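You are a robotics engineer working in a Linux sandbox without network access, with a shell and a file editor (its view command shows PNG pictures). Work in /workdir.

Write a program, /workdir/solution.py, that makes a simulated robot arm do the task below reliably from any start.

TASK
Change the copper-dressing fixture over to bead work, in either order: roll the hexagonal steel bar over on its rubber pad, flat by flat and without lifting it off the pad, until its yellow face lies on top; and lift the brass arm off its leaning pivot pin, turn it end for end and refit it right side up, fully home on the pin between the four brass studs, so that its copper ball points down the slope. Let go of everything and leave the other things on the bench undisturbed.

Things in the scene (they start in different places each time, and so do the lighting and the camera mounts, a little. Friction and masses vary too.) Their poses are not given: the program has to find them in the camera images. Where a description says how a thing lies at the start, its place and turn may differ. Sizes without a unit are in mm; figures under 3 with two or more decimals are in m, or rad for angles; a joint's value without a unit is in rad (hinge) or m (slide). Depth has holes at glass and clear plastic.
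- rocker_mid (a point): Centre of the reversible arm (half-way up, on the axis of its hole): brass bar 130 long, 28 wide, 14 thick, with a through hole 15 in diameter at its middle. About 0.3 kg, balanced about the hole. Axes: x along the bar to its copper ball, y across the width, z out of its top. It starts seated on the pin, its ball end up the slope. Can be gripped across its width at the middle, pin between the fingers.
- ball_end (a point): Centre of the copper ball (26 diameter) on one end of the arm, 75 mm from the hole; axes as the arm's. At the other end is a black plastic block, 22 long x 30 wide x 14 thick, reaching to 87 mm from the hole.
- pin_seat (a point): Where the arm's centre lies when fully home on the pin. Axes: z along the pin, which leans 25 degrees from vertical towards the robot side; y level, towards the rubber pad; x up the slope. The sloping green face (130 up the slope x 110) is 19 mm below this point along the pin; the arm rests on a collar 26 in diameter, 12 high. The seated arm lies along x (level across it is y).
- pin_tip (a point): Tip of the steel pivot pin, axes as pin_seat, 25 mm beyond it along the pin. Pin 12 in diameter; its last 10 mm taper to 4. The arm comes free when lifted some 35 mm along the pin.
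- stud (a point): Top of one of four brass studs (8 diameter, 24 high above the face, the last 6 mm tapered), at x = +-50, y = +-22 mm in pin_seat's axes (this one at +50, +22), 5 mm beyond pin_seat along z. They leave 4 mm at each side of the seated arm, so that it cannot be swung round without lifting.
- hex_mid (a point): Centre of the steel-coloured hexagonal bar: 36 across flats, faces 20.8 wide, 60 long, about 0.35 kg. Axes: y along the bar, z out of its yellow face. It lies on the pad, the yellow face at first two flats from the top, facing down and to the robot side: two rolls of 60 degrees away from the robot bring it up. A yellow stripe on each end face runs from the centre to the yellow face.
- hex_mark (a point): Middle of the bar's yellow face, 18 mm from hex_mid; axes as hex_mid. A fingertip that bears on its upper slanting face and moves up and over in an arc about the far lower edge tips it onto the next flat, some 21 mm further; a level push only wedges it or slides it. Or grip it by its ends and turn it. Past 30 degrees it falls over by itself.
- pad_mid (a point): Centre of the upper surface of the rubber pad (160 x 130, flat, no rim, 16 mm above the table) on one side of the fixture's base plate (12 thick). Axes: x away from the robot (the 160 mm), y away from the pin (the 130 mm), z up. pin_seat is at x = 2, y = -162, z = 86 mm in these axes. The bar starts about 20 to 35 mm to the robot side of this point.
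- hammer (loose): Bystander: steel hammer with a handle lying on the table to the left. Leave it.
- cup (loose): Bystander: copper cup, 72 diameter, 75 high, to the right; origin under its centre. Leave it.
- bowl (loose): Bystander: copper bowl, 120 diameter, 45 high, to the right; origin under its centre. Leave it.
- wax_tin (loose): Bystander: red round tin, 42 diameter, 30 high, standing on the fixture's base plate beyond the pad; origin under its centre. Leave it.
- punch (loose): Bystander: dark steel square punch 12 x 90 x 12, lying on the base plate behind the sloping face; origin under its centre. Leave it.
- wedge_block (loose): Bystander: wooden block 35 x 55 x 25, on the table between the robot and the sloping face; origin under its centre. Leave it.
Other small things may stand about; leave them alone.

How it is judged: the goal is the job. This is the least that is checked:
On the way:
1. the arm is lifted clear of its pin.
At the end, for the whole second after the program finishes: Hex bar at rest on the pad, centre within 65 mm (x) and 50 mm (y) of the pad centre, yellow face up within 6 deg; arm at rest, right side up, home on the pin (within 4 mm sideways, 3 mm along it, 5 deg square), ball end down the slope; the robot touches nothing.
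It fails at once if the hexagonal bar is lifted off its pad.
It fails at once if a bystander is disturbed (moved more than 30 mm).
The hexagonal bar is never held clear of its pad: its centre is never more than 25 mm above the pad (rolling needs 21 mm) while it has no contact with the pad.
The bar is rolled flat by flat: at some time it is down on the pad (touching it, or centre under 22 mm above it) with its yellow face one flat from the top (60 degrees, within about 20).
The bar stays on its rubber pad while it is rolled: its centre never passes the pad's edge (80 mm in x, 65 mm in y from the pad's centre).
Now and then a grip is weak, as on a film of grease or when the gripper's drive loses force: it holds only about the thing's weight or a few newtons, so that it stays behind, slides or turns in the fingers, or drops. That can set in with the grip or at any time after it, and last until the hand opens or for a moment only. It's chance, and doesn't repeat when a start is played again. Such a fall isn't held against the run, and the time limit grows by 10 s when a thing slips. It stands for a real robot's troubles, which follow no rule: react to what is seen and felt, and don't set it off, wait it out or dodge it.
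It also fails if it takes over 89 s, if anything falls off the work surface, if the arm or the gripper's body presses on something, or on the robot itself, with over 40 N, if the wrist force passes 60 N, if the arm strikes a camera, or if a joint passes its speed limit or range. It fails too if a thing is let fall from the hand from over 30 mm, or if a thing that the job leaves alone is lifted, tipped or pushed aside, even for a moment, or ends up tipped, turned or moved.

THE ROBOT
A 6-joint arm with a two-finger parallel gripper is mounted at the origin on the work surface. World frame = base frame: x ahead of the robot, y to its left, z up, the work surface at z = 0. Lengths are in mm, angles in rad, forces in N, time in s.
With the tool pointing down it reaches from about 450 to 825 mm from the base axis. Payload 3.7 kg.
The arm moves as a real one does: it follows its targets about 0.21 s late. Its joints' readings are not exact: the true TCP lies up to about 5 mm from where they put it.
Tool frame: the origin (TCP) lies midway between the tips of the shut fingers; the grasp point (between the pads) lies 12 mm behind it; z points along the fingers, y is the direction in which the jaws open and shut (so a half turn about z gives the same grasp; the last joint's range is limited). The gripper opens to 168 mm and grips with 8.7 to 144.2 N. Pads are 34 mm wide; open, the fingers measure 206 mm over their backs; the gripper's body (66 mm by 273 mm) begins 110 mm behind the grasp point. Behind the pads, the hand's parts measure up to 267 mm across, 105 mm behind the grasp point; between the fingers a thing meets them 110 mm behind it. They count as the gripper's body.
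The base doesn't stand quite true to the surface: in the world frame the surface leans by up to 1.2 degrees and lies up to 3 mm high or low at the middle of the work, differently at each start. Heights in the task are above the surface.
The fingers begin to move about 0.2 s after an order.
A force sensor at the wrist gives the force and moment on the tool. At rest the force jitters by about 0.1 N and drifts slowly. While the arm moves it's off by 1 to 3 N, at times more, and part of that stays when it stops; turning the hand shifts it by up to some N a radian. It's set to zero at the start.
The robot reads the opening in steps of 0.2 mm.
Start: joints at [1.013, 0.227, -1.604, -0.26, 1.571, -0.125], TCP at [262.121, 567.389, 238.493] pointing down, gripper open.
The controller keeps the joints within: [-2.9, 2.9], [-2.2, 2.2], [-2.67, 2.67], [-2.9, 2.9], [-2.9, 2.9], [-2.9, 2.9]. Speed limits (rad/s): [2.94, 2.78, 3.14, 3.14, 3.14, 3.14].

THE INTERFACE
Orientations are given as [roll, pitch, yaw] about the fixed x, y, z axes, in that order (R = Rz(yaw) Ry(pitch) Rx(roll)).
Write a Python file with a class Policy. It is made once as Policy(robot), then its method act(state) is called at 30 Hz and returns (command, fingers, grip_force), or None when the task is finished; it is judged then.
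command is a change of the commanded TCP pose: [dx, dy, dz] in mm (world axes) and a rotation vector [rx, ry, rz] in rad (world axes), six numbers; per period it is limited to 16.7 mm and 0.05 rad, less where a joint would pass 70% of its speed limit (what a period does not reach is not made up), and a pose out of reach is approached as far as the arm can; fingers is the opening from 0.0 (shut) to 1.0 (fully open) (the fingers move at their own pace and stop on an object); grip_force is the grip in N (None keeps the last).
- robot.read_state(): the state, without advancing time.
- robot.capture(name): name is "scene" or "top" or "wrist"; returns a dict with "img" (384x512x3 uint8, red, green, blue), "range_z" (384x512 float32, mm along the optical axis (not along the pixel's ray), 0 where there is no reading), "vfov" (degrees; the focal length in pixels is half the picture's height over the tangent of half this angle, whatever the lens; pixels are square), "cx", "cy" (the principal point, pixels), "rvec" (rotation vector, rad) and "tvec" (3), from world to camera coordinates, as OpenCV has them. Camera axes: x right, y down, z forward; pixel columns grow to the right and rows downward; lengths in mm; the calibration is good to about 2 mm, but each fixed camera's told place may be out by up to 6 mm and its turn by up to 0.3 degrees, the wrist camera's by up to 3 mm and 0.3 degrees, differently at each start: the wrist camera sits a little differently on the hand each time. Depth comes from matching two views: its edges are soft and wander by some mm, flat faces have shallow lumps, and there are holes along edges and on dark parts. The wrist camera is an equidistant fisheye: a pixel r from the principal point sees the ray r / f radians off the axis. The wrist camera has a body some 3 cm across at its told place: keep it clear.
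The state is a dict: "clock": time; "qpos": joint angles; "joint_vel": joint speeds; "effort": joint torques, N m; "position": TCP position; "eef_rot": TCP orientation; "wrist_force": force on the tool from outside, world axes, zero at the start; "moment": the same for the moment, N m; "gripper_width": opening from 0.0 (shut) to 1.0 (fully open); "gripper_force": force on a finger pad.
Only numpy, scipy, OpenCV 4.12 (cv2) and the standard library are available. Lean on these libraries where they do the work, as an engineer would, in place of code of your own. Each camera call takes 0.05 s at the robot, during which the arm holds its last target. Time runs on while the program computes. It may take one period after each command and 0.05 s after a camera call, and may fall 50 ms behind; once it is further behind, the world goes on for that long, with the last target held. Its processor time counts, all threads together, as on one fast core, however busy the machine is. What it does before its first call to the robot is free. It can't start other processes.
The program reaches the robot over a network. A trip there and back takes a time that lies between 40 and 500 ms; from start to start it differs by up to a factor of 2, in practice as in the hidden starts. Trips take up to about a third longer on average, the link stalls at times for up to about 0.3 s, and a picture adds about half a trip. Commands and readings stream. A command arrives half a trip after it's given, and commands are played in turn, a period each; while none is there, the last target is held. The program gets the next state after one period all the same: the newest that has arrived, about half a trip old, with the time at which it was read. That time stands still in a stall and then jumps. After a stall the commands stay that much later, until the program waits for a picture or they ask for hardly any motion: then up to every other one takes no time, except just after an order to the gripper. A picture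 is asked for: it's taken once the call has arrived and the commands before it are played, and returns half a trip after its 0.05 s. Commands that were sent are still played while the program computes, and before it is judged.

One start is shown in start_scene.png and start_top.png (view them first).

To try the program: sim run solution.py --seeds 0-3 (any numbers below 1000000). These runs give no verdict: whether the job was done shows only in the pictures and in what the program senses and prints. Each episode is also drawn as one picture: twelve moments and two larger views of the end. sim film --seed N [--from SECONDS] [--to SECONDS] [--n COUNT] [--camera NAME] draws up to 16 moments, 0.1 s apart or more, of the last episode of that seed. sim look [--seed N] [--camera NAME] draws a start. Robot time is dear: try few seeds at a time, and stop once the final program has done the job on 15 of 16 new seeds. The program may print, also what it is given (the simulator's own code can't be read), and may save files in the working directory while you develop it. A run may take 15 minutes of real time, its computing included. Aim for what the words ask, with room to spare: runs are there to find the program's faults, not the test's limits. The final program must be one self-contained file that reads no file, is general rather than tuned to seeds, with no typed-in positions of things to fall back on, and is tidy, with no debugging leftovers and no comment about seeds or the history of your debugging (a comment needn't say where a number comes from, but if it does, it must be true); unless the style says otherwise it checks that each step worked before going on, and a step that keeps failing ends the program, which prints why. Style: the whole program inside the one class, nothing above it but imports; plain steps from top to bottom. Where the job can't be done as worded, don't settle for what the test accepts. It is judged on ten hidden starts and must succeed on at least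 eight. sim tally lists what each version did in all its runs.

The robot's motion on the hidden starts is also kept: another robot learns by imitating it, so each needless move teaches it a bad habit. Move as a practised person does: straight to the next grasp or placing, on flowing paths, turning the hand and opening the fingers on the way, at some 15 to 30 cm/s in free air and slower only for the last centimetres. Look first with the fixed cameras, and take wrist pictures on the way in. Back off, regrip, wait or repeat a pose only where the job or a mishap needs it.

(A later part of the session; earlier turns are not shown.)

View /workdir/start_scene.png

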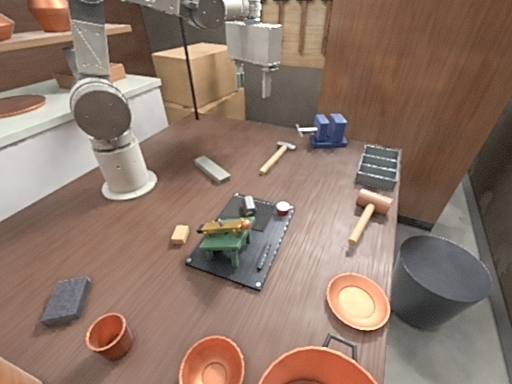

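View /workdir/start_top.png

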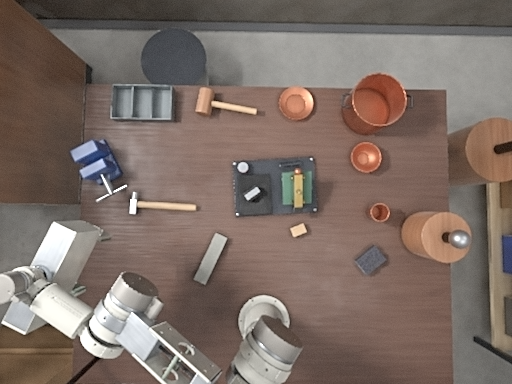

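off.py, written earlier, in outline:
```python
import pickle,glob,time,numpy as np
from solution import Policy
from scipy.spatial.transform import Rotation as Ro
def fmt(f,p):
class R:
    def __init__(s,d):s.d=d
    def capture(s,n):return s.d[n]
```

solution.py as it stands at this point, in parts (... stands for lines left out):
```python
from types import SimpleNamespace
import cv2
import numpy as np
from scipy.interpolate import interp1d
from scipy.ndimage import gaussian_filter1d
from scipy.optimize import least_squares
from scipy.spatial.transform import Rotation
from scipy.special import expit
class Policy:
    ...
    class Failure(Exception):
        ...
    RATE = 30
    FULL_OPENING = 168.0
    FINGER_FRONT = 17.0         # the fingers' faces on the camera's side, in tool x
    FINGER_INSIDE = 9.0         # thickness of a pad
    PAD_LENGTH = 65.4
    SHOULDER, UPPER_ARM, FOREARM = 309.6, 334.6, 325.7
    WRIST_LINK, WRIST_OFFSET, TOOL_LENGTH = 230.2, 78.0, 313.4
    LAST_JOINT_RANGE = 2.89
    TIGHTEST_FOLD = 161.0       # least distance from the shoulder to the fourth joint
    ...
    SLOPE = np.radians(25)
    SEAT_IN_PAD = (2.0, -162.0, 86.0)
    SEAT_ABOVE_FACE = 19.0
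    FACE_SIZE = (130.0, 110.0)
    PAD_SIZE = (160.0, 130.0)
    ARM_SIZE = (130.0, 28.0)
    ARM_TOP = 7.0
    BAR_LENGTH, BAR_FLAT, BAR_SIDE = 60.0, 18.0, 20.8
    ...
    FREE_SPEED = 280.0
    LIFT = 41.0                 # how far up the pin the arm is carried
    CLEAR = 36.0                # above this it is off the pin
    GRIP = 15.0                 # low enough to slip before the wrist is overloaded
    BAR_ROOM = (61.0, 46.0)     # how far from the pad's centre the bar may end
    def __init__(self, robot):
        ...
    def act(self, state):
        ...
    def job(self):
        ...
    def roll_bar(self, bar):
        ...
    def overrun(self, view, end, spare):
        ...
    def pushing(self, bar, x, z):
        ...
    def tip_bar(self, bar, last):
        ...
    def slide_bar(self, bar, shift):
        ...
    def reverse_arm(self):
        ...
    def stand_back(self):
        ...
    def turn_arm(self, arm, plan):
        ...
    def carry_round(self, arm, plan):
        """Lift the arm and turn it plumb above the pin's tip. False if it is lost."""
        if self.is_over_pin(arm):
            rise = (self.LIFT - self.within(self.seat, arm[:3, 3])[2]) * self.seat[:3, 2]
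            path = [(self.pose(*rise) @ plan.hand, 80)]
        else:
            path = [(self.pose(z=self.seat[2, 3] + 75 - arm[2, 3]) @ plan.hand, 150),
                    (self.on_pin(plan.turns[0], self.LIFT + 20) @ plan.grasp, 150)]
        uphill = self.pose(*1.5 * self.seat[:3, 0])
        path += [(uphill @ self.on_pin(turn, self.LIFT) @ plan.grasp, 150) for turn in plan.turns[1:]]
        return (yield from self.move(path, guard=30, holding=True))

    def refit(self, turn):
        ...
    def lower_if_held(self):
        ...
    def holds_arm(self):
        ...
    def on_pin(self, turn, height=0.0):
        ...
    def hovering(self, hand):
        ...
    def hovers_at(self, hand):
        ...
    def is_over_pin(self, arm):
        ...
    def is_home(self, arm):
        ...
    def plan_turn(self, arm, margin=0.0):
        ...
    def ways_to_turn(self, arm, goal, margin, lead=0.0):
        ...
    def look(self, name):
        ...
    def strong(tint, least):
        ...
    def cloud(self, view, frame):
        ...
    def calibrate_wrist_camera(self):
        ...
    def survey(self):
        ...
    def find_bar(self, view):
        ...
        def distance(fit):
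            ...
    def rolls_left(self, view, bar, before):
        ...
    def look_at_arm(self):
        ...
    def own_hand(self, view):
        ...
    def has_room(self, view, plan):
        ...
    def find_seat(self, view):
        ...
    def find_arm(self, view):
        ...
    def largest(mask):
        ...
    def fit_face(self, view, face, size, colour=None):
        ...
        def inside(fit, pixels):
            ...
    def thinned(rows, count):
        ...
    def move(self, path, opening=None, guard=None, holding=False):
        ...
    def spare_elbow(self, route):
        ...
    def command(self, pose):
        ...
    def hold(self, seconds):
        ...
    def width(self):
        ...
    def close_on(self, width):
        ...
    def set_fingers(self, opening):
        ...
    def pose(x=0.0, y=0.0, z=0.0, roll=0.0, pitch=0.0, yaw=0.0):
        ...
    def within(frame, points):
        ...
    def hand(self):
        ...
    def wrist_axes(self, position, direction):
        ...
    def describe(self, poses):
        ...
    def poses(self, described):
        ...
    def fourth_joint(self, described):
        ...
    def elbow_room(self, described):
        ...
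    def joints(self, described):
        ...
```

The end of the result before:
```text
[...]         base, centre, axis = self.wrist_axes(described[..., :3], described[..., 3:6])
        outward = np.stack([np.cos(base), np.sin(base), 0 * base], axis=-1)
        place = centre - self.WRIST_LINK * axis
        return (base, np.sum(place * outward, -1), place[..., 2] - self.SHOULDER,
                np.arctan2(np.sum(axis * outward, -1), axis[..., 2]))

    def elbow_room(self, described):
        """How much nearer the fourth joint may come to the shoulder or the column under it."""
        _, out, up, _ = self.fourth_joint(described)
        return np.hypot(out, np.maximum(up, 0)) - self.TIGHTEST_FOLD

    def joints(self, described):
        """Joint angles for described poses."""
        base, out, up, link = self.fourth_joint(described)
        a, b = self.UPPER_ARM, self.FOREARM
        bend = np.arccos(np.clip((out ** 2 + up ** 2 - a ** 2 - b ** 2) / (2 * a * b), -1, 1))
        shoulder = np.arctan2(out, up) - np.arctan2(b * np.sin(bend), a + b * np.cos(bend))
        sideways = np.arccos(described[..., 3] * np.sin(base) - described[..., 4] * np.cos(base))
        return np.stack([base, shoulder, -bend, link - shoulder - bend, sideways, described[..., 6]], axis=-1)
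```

```bash
cd /workdir; python3 - <<'E'
s=open('solution.py').read()
a='"""Lift the arm and turn it plumb above the pin\'s tip. False if it is lost."""'
assert a in s
s=s.replace(a,'"""Lift the arm and turn it just above the pin\'s tip, a little uphill of the\n        pin\'s axis so that it hangs over the tip. False if it is lost."""')
open('solution.py','w').write(s)
E
cat > sweep.py <<'E'
from off import *
rng=np.random.default_rng(1);p=Policy(None);res=[];mx=0
for i in range(700):
    x,y,z,yaw=rng.uniform(465,670),rng.uniform(-215,100),rng.uniform(97,108),rng.uniform(-.22,.22)
    p.seat=p.pose(x,y,z,yaw=yaw)@p.pose(roll=rng.uniform(-.015,.015),pitch=-p.SLOPE+rng.uniform(-.015,.015));p.target=p.pose(x,y+160,80,roll=np.pi,yaw=yaw)
    try:
        pl=p.plan_turn(p.seat,.02);n=1
        if not p.is_home(p.on_pin(pl.turns[-1])):
            p.target=p.on_pin(pl.turns[-1])@pl.grasp;p.plan_turn(p.on_pin(pl.turns[-1]),.02);n=2
    except p.Failure:n=0
    res.append((x,y,np.hypot(x,y),n))
r=np.array(res);print([(r[:,3]==k).mean().round(3) for k in(0,1,2)]);print(r[r[:,3]==0]);print(r[r[:,3]==2][:,2].max())
E
python3 sweep.py
```

```text
[np.float64(0.006), np.float64(0.847), np.float64(0.147)]
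[[468.3 -14.1 468.5   0. ]
 [466.   51.2 468.8   0. ]
 [470.2 -59.9 474.    0. ]
 [471.4 -38.7 473.    0. ]]
509.59754703402524
```

```bash
cd /workdir; sim run solution.py --seeds 100-103; sim run solution.py --seeds 104-107
```

```text
seed 100: ran (24.29 s)
  peaks (forces smoothed over 0.04 s; joint_speed as a share of its limit): {'wrist_N': 12.3, 'joint_speed': 0.49}
  printed:
    Done: yellow face up, arm home with its ball down the slope.
seed 101: ran (18.09 s)
  peaks (forces smoothed over 0.04 s; joint_speed as a share of its limit): {'wrist_N': 11.43, 'joint_speed': 0.44}
  printed:
    Done: yellow face up, arm home with its ball down the slope.
seed 102: ran (18.51 s, 0.12 s of it while the program computed)
  peaks (forces smoothed over 0.04 s; joint_speed as a share of its limit): {'wrist_N': 10.56, 'joint_speed': 0.46}
  printed:
    Done: yellow face up, arm home with its ball down the slope.
seed 103: ran (18.02 s, 0.07 s of it while the program computed)
  peaks (forces smoothed over 0.04 s; joint_speed as a share of its limit): {'wrist_N': 9.87, 'joint_speed': 0.47}
  printed:
    Done: yellow face up, arm home with its ball down the slope.
seed 100 drawn, picture: /workdir/pics/film_53_100.png
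seed 101 drawn, picture: /workdir/pics/film_53_101.png
seed 102 drawn, picture: /workdir/pics/film_53_102.png
seed 103 drawn, picture: /workdir/pics/film_53_103.png
4 run
seed 104: ran (18.15 s, 0.07 s of it while the program computed)
  peaks (forces smoothed over 0.04 s; joint_speed as a share of its limit): {'wrist_N': 12.84, 'joint_speed': 0.44}
  printed:
    Done: yellow face up, arm home with its ball down the slope.
seed 105: ran (19.78 s)
  peaks (forces smoothed over 0.04 s; joint_speed as a share of its limit): {'wrist_N': 7.95, 'joint_speed': 0.44}
  printed:
    Done: yellow face up, arm home with its ball down the slope.
seed 106: ran (20.21 s, 0.06 s of it while the program computed)
  peaks (forces smoothed over 0.04 s; joint_speed as a share of its limit): {'wrist_N': 12.63, 'joint_speed': 0.44}
  printed:
    Done: yellow face up, arm home with its ball down the slope.
seed 107: ran (18.35 s, 0.07 s of it while the program computed)
  peaks (forces smoothed over 0.04 s; joint_speed as a share of its limit): {'wrist_N': 13.61, 'joint_speed': 0.44}
  printed:
    Done: yellow face up, arm home with its ball down the slope.
seed 104 drawn, picture: /workdir/pics/film_57_104.png
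seed 105 drawn, picture: /workdir/pics/film_57_105.png
seed 106 drawn, picture: /workdir/pics/film_57_106.png
seed 107 drawn, picture: /workdir/pics/film_57_107.png
4 run
```

```bash
cd /workdir; sim run solution.py --seeds 108-111 | grep -v drawn; sim run solution.py --seeds 112-115 | grep -v drawn; python3 - <<'E'
import cv2,glob,numpy as np
T=[]
for s in range(100,116):
    im=cv2.imread(glob.glob(f'pics/film_*_{s}.png')[0])[675:1000,0:600].copy()
    im=cv2.resize(im,None,fx=.83,fy=.83,interpolation=cv2.INTER_AREA);cv2.putText(im,str(s),(5,45),0,.8,(0,255,255),2);T.append(im)
cv2.imwrite('o.png',np.vstack([np.hstack(T[i:i+4]) for i in range(0,16,4)]))
E
```

View /workdir/o.png

```text
seed 108: ran (18.49 s, 0.05 s of it while the program computed)
  peaks (forces smoothed over 0.04 s; joint_speed as a share of its limit): {'wrist_N': 11.65, 'joint_speed': 0.44}
  printed:
    Done: yellow face up, arm home with its ball down the slope.
seed 109: ran (19.4 s, 0.08 s of it while the program computed)
  peaks (forces smoothed over 0.04 s; joint_speed as a share of its limit): {'wrist_N': 12.19, 'joint_speed': 0.44}
  printed:
    Done: yellow face up, arm home with its ball down the slope.
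seed 110: ran (17.67 s, 0.05 s of it while the program computed)
  peaks (forces smoothed over 0.04 s; joint_speed as a share of its limit): {'wrist_N': 30.98, 'joint_speed': 0.46}
  printed:
    Done: yellow face up, arm home with its ball down the slope.
seed 111: ran (22.58 s)
  peaks (forces smoothed over 0.04 s; joint_speed as a share of its limit): {'wrist_N': 10.96, 'joint_speed': 0.44}
  printed:
    Done: yellow face up, arm home with its ball down the slope.
4 run
seed 112: ran (17.59 s)
  peaks (forces smoothed over 0.04 s; joint_speed as a share of its limit): {'wrist_N': 12.39, 'joint_speed': 0.49}
  printed:
    Done: yellow face up, arm home with its ball down the slope.
seed 113: ran (17.73 s)
  peaks (forces smoothed over 0.04 s; joint_speed as a share of its limit): {'wrist_N': 13.32, 'joint_speed': 0.44}
  printed:
    Done: yellow face up, arm home with its ball down the slope.
seed 114: ran (23.82 s)
  peaks (forces smoothed over 0.04 s; joint_speed as a share of its limit): {'wrist_N': 17.49, 'joint_speed': 0.51}
  printed:
    Done: yellow face up, arm home with its ball down the slope.
seed 115: ran (17.85 s)
  peaks (forces smoothed over 0.04 s; joint_speed as a share of its limit): {'wrist_N': 9.94, 'joint_speed': 0.44}
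  printed:
    Done: yellow face up, arm home with its ball down the slope.
4 run
```

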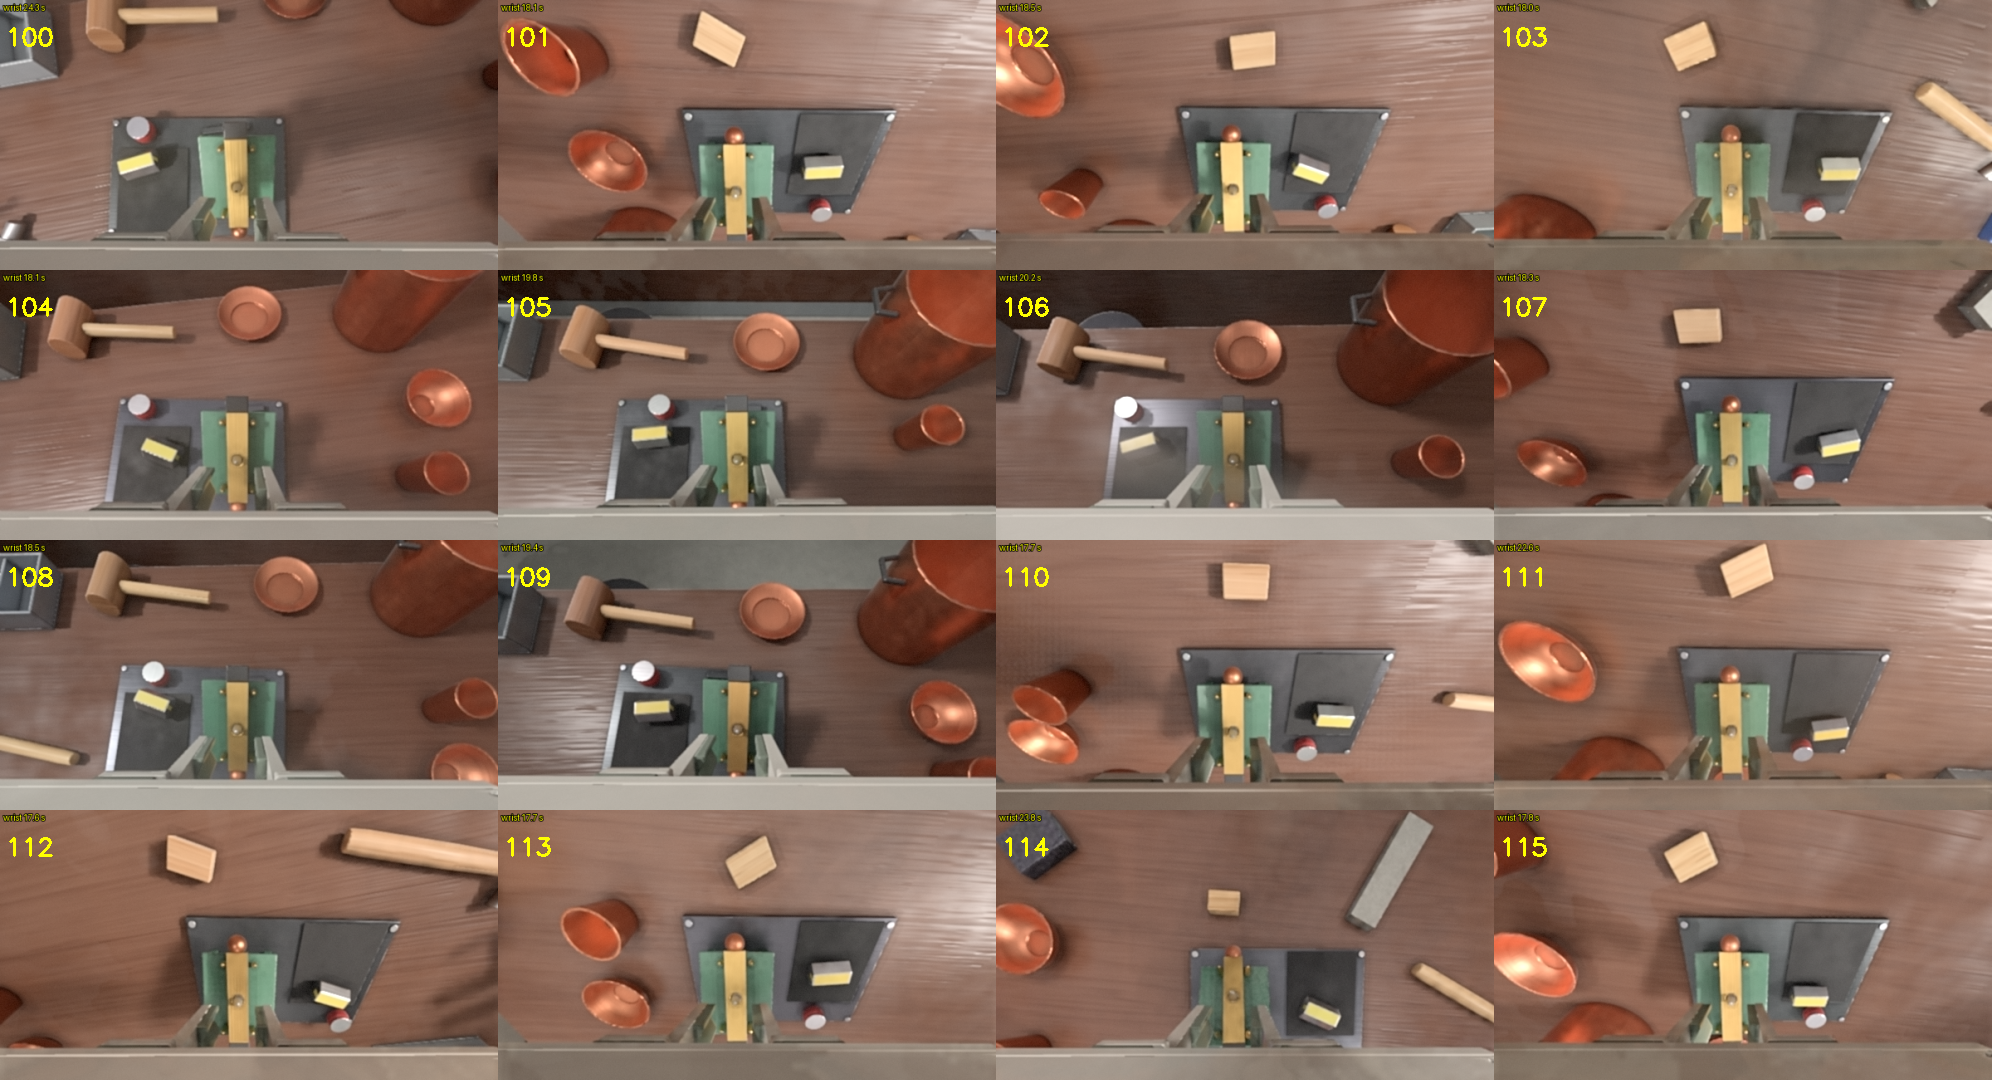

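```bash
cd /workdir; sim film --seed 110 --from 2.5 --to 16.5 --n 16 --camera wrist; python3 - <<'E'
import cv2,glob,numpy as np
T=[cv2.imread(sorted(glob.glob(f'pics/film_*_{s}.png'))[0])[:675] for s in (100,111,114)]
cv2.imwrite('o.png',np.vstack(T))
E
ls -t pics | head -2; cp pics/$(ls -t pics | head -1) w.png; sim tally | tail -12
```

View /workdir/w.png

View /workdir/o.png

```text
picture: /workdir/pics/part_0_110.png
part_0_110.png
film_65_115.png
version 1, cap.py: 4 runs, on seeds 0-3; peak wrist force 0 N, highest fall 0 mm, largest shift of a thing to be left alone 0 mm
version 2, ex1.py: 1 runs, on seeds 0; peak wrist force 1 N, highest fall 0 mm, largest shift of a thing to be left alone 0 mm
version 3, cap.py: 20 runs, on seeds 0-19; peak wrist force 0 N, highest fall 0 mm, largest shift of a thing to be left alone 0 mm
version 4, dev.py: 1 runs, on seeds 0; peak wrist force 11 N, highest fall 0 mm, largest shift of a thing to be left alone 0 mm
version 5, dev.py: 2 runs, on seeds 2,15; peak wrist force 4 N, highest fall 0 mm, largest shift of a thing to be left alone 0 mm
version 6, dev.py: 2 runs, on seeds 2,15; peak wrist force 13 N, highest fall 0 mm, largest shift of a thing to be left alone 0 mm
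version 7, dev.py: 4 runs, on seeds 1,9,16,19; peak wrist force 31 N, highest fall 5 mm, largest shift of a thing to be left alone 0 mm
version 8, dev.py: 4 runs, on seeds 8,16,18-19; peak wrist force 24 N, highest fall 6 mm, largest shift of a thing to be left alone 0 mm
version 9, drop.py: 4 runs, on seeds 3-4,10,13; peak wrist force 66 N, highest fall 5 mm, largest shift of a thing to be left alone 0 mm
version 10, drop.py: 4 runs, on seeds 3-4,10,13; peak wrist force 14 N, highest fall 6 mm, largest shift of a thing to be left alone 0 mm
version 11, drop.py: 3 runs, on seeds 5,14,17; peak wrist force 32 N, highest fall 14 mm, largest shift of a thing to be left alone 46 mm
version 12, solution.py as it stands: 16 runs, on seeds 100-115; peak wrist force 31 N, highest fall 0 mm, largest shift of a thing to be left alone 0 mm
```

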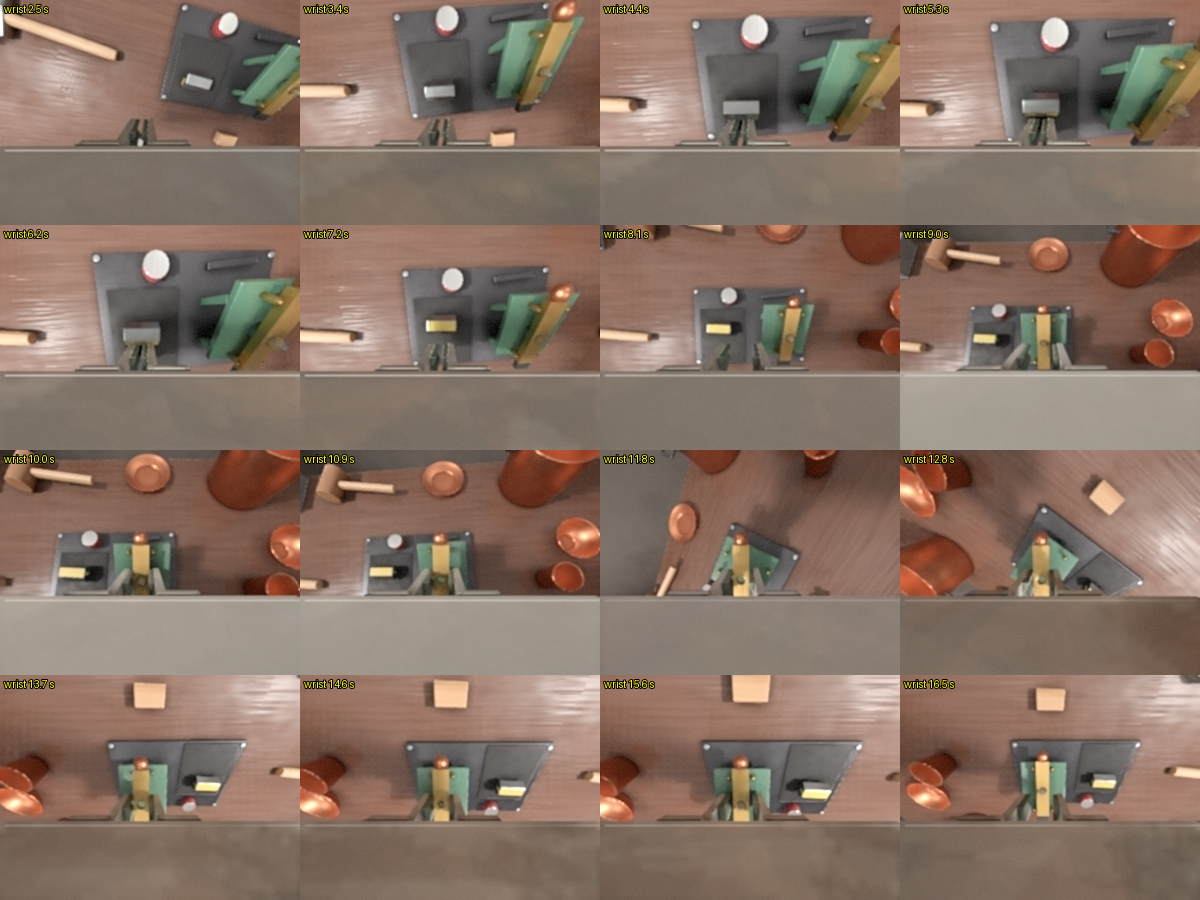

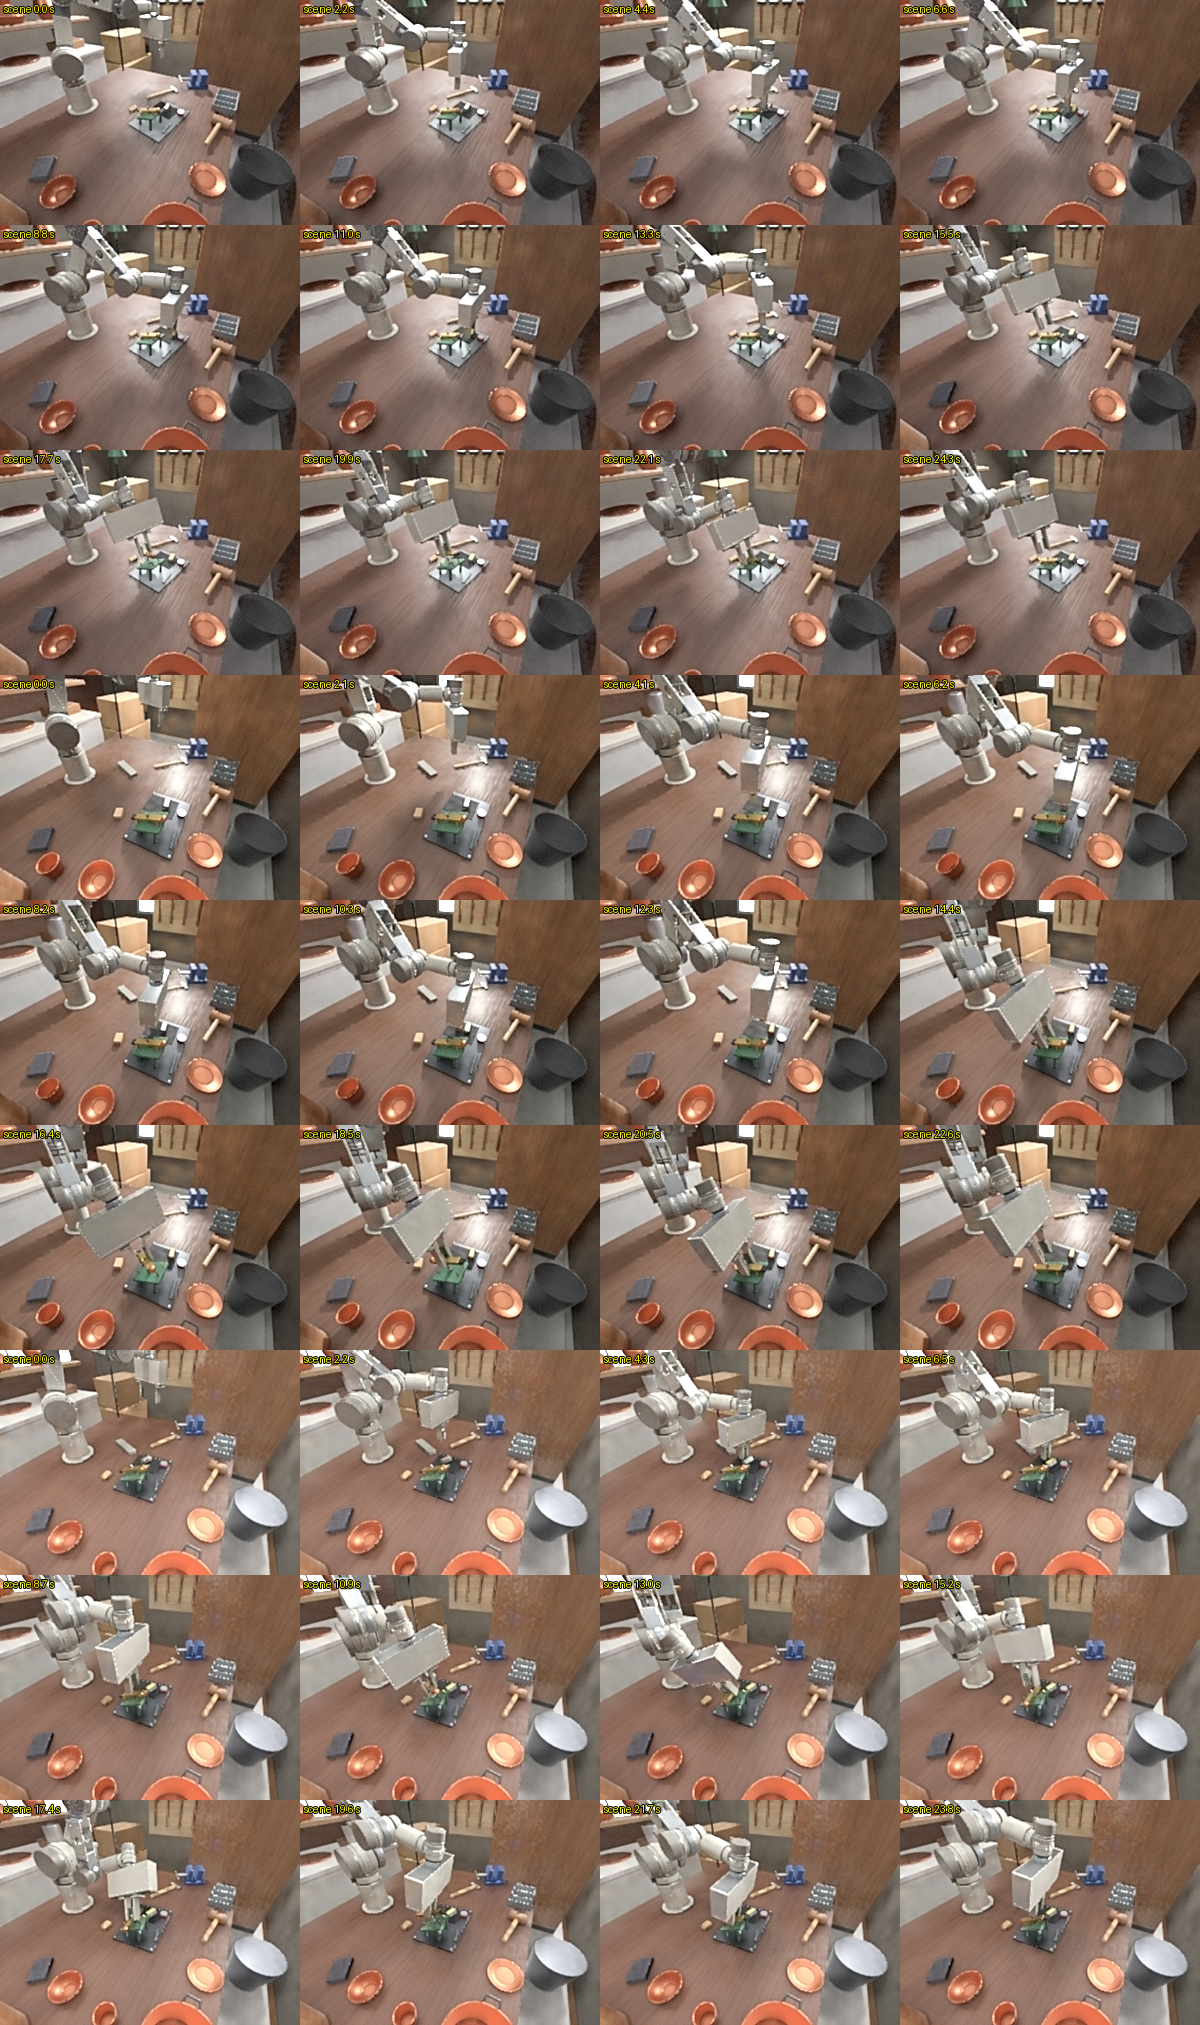

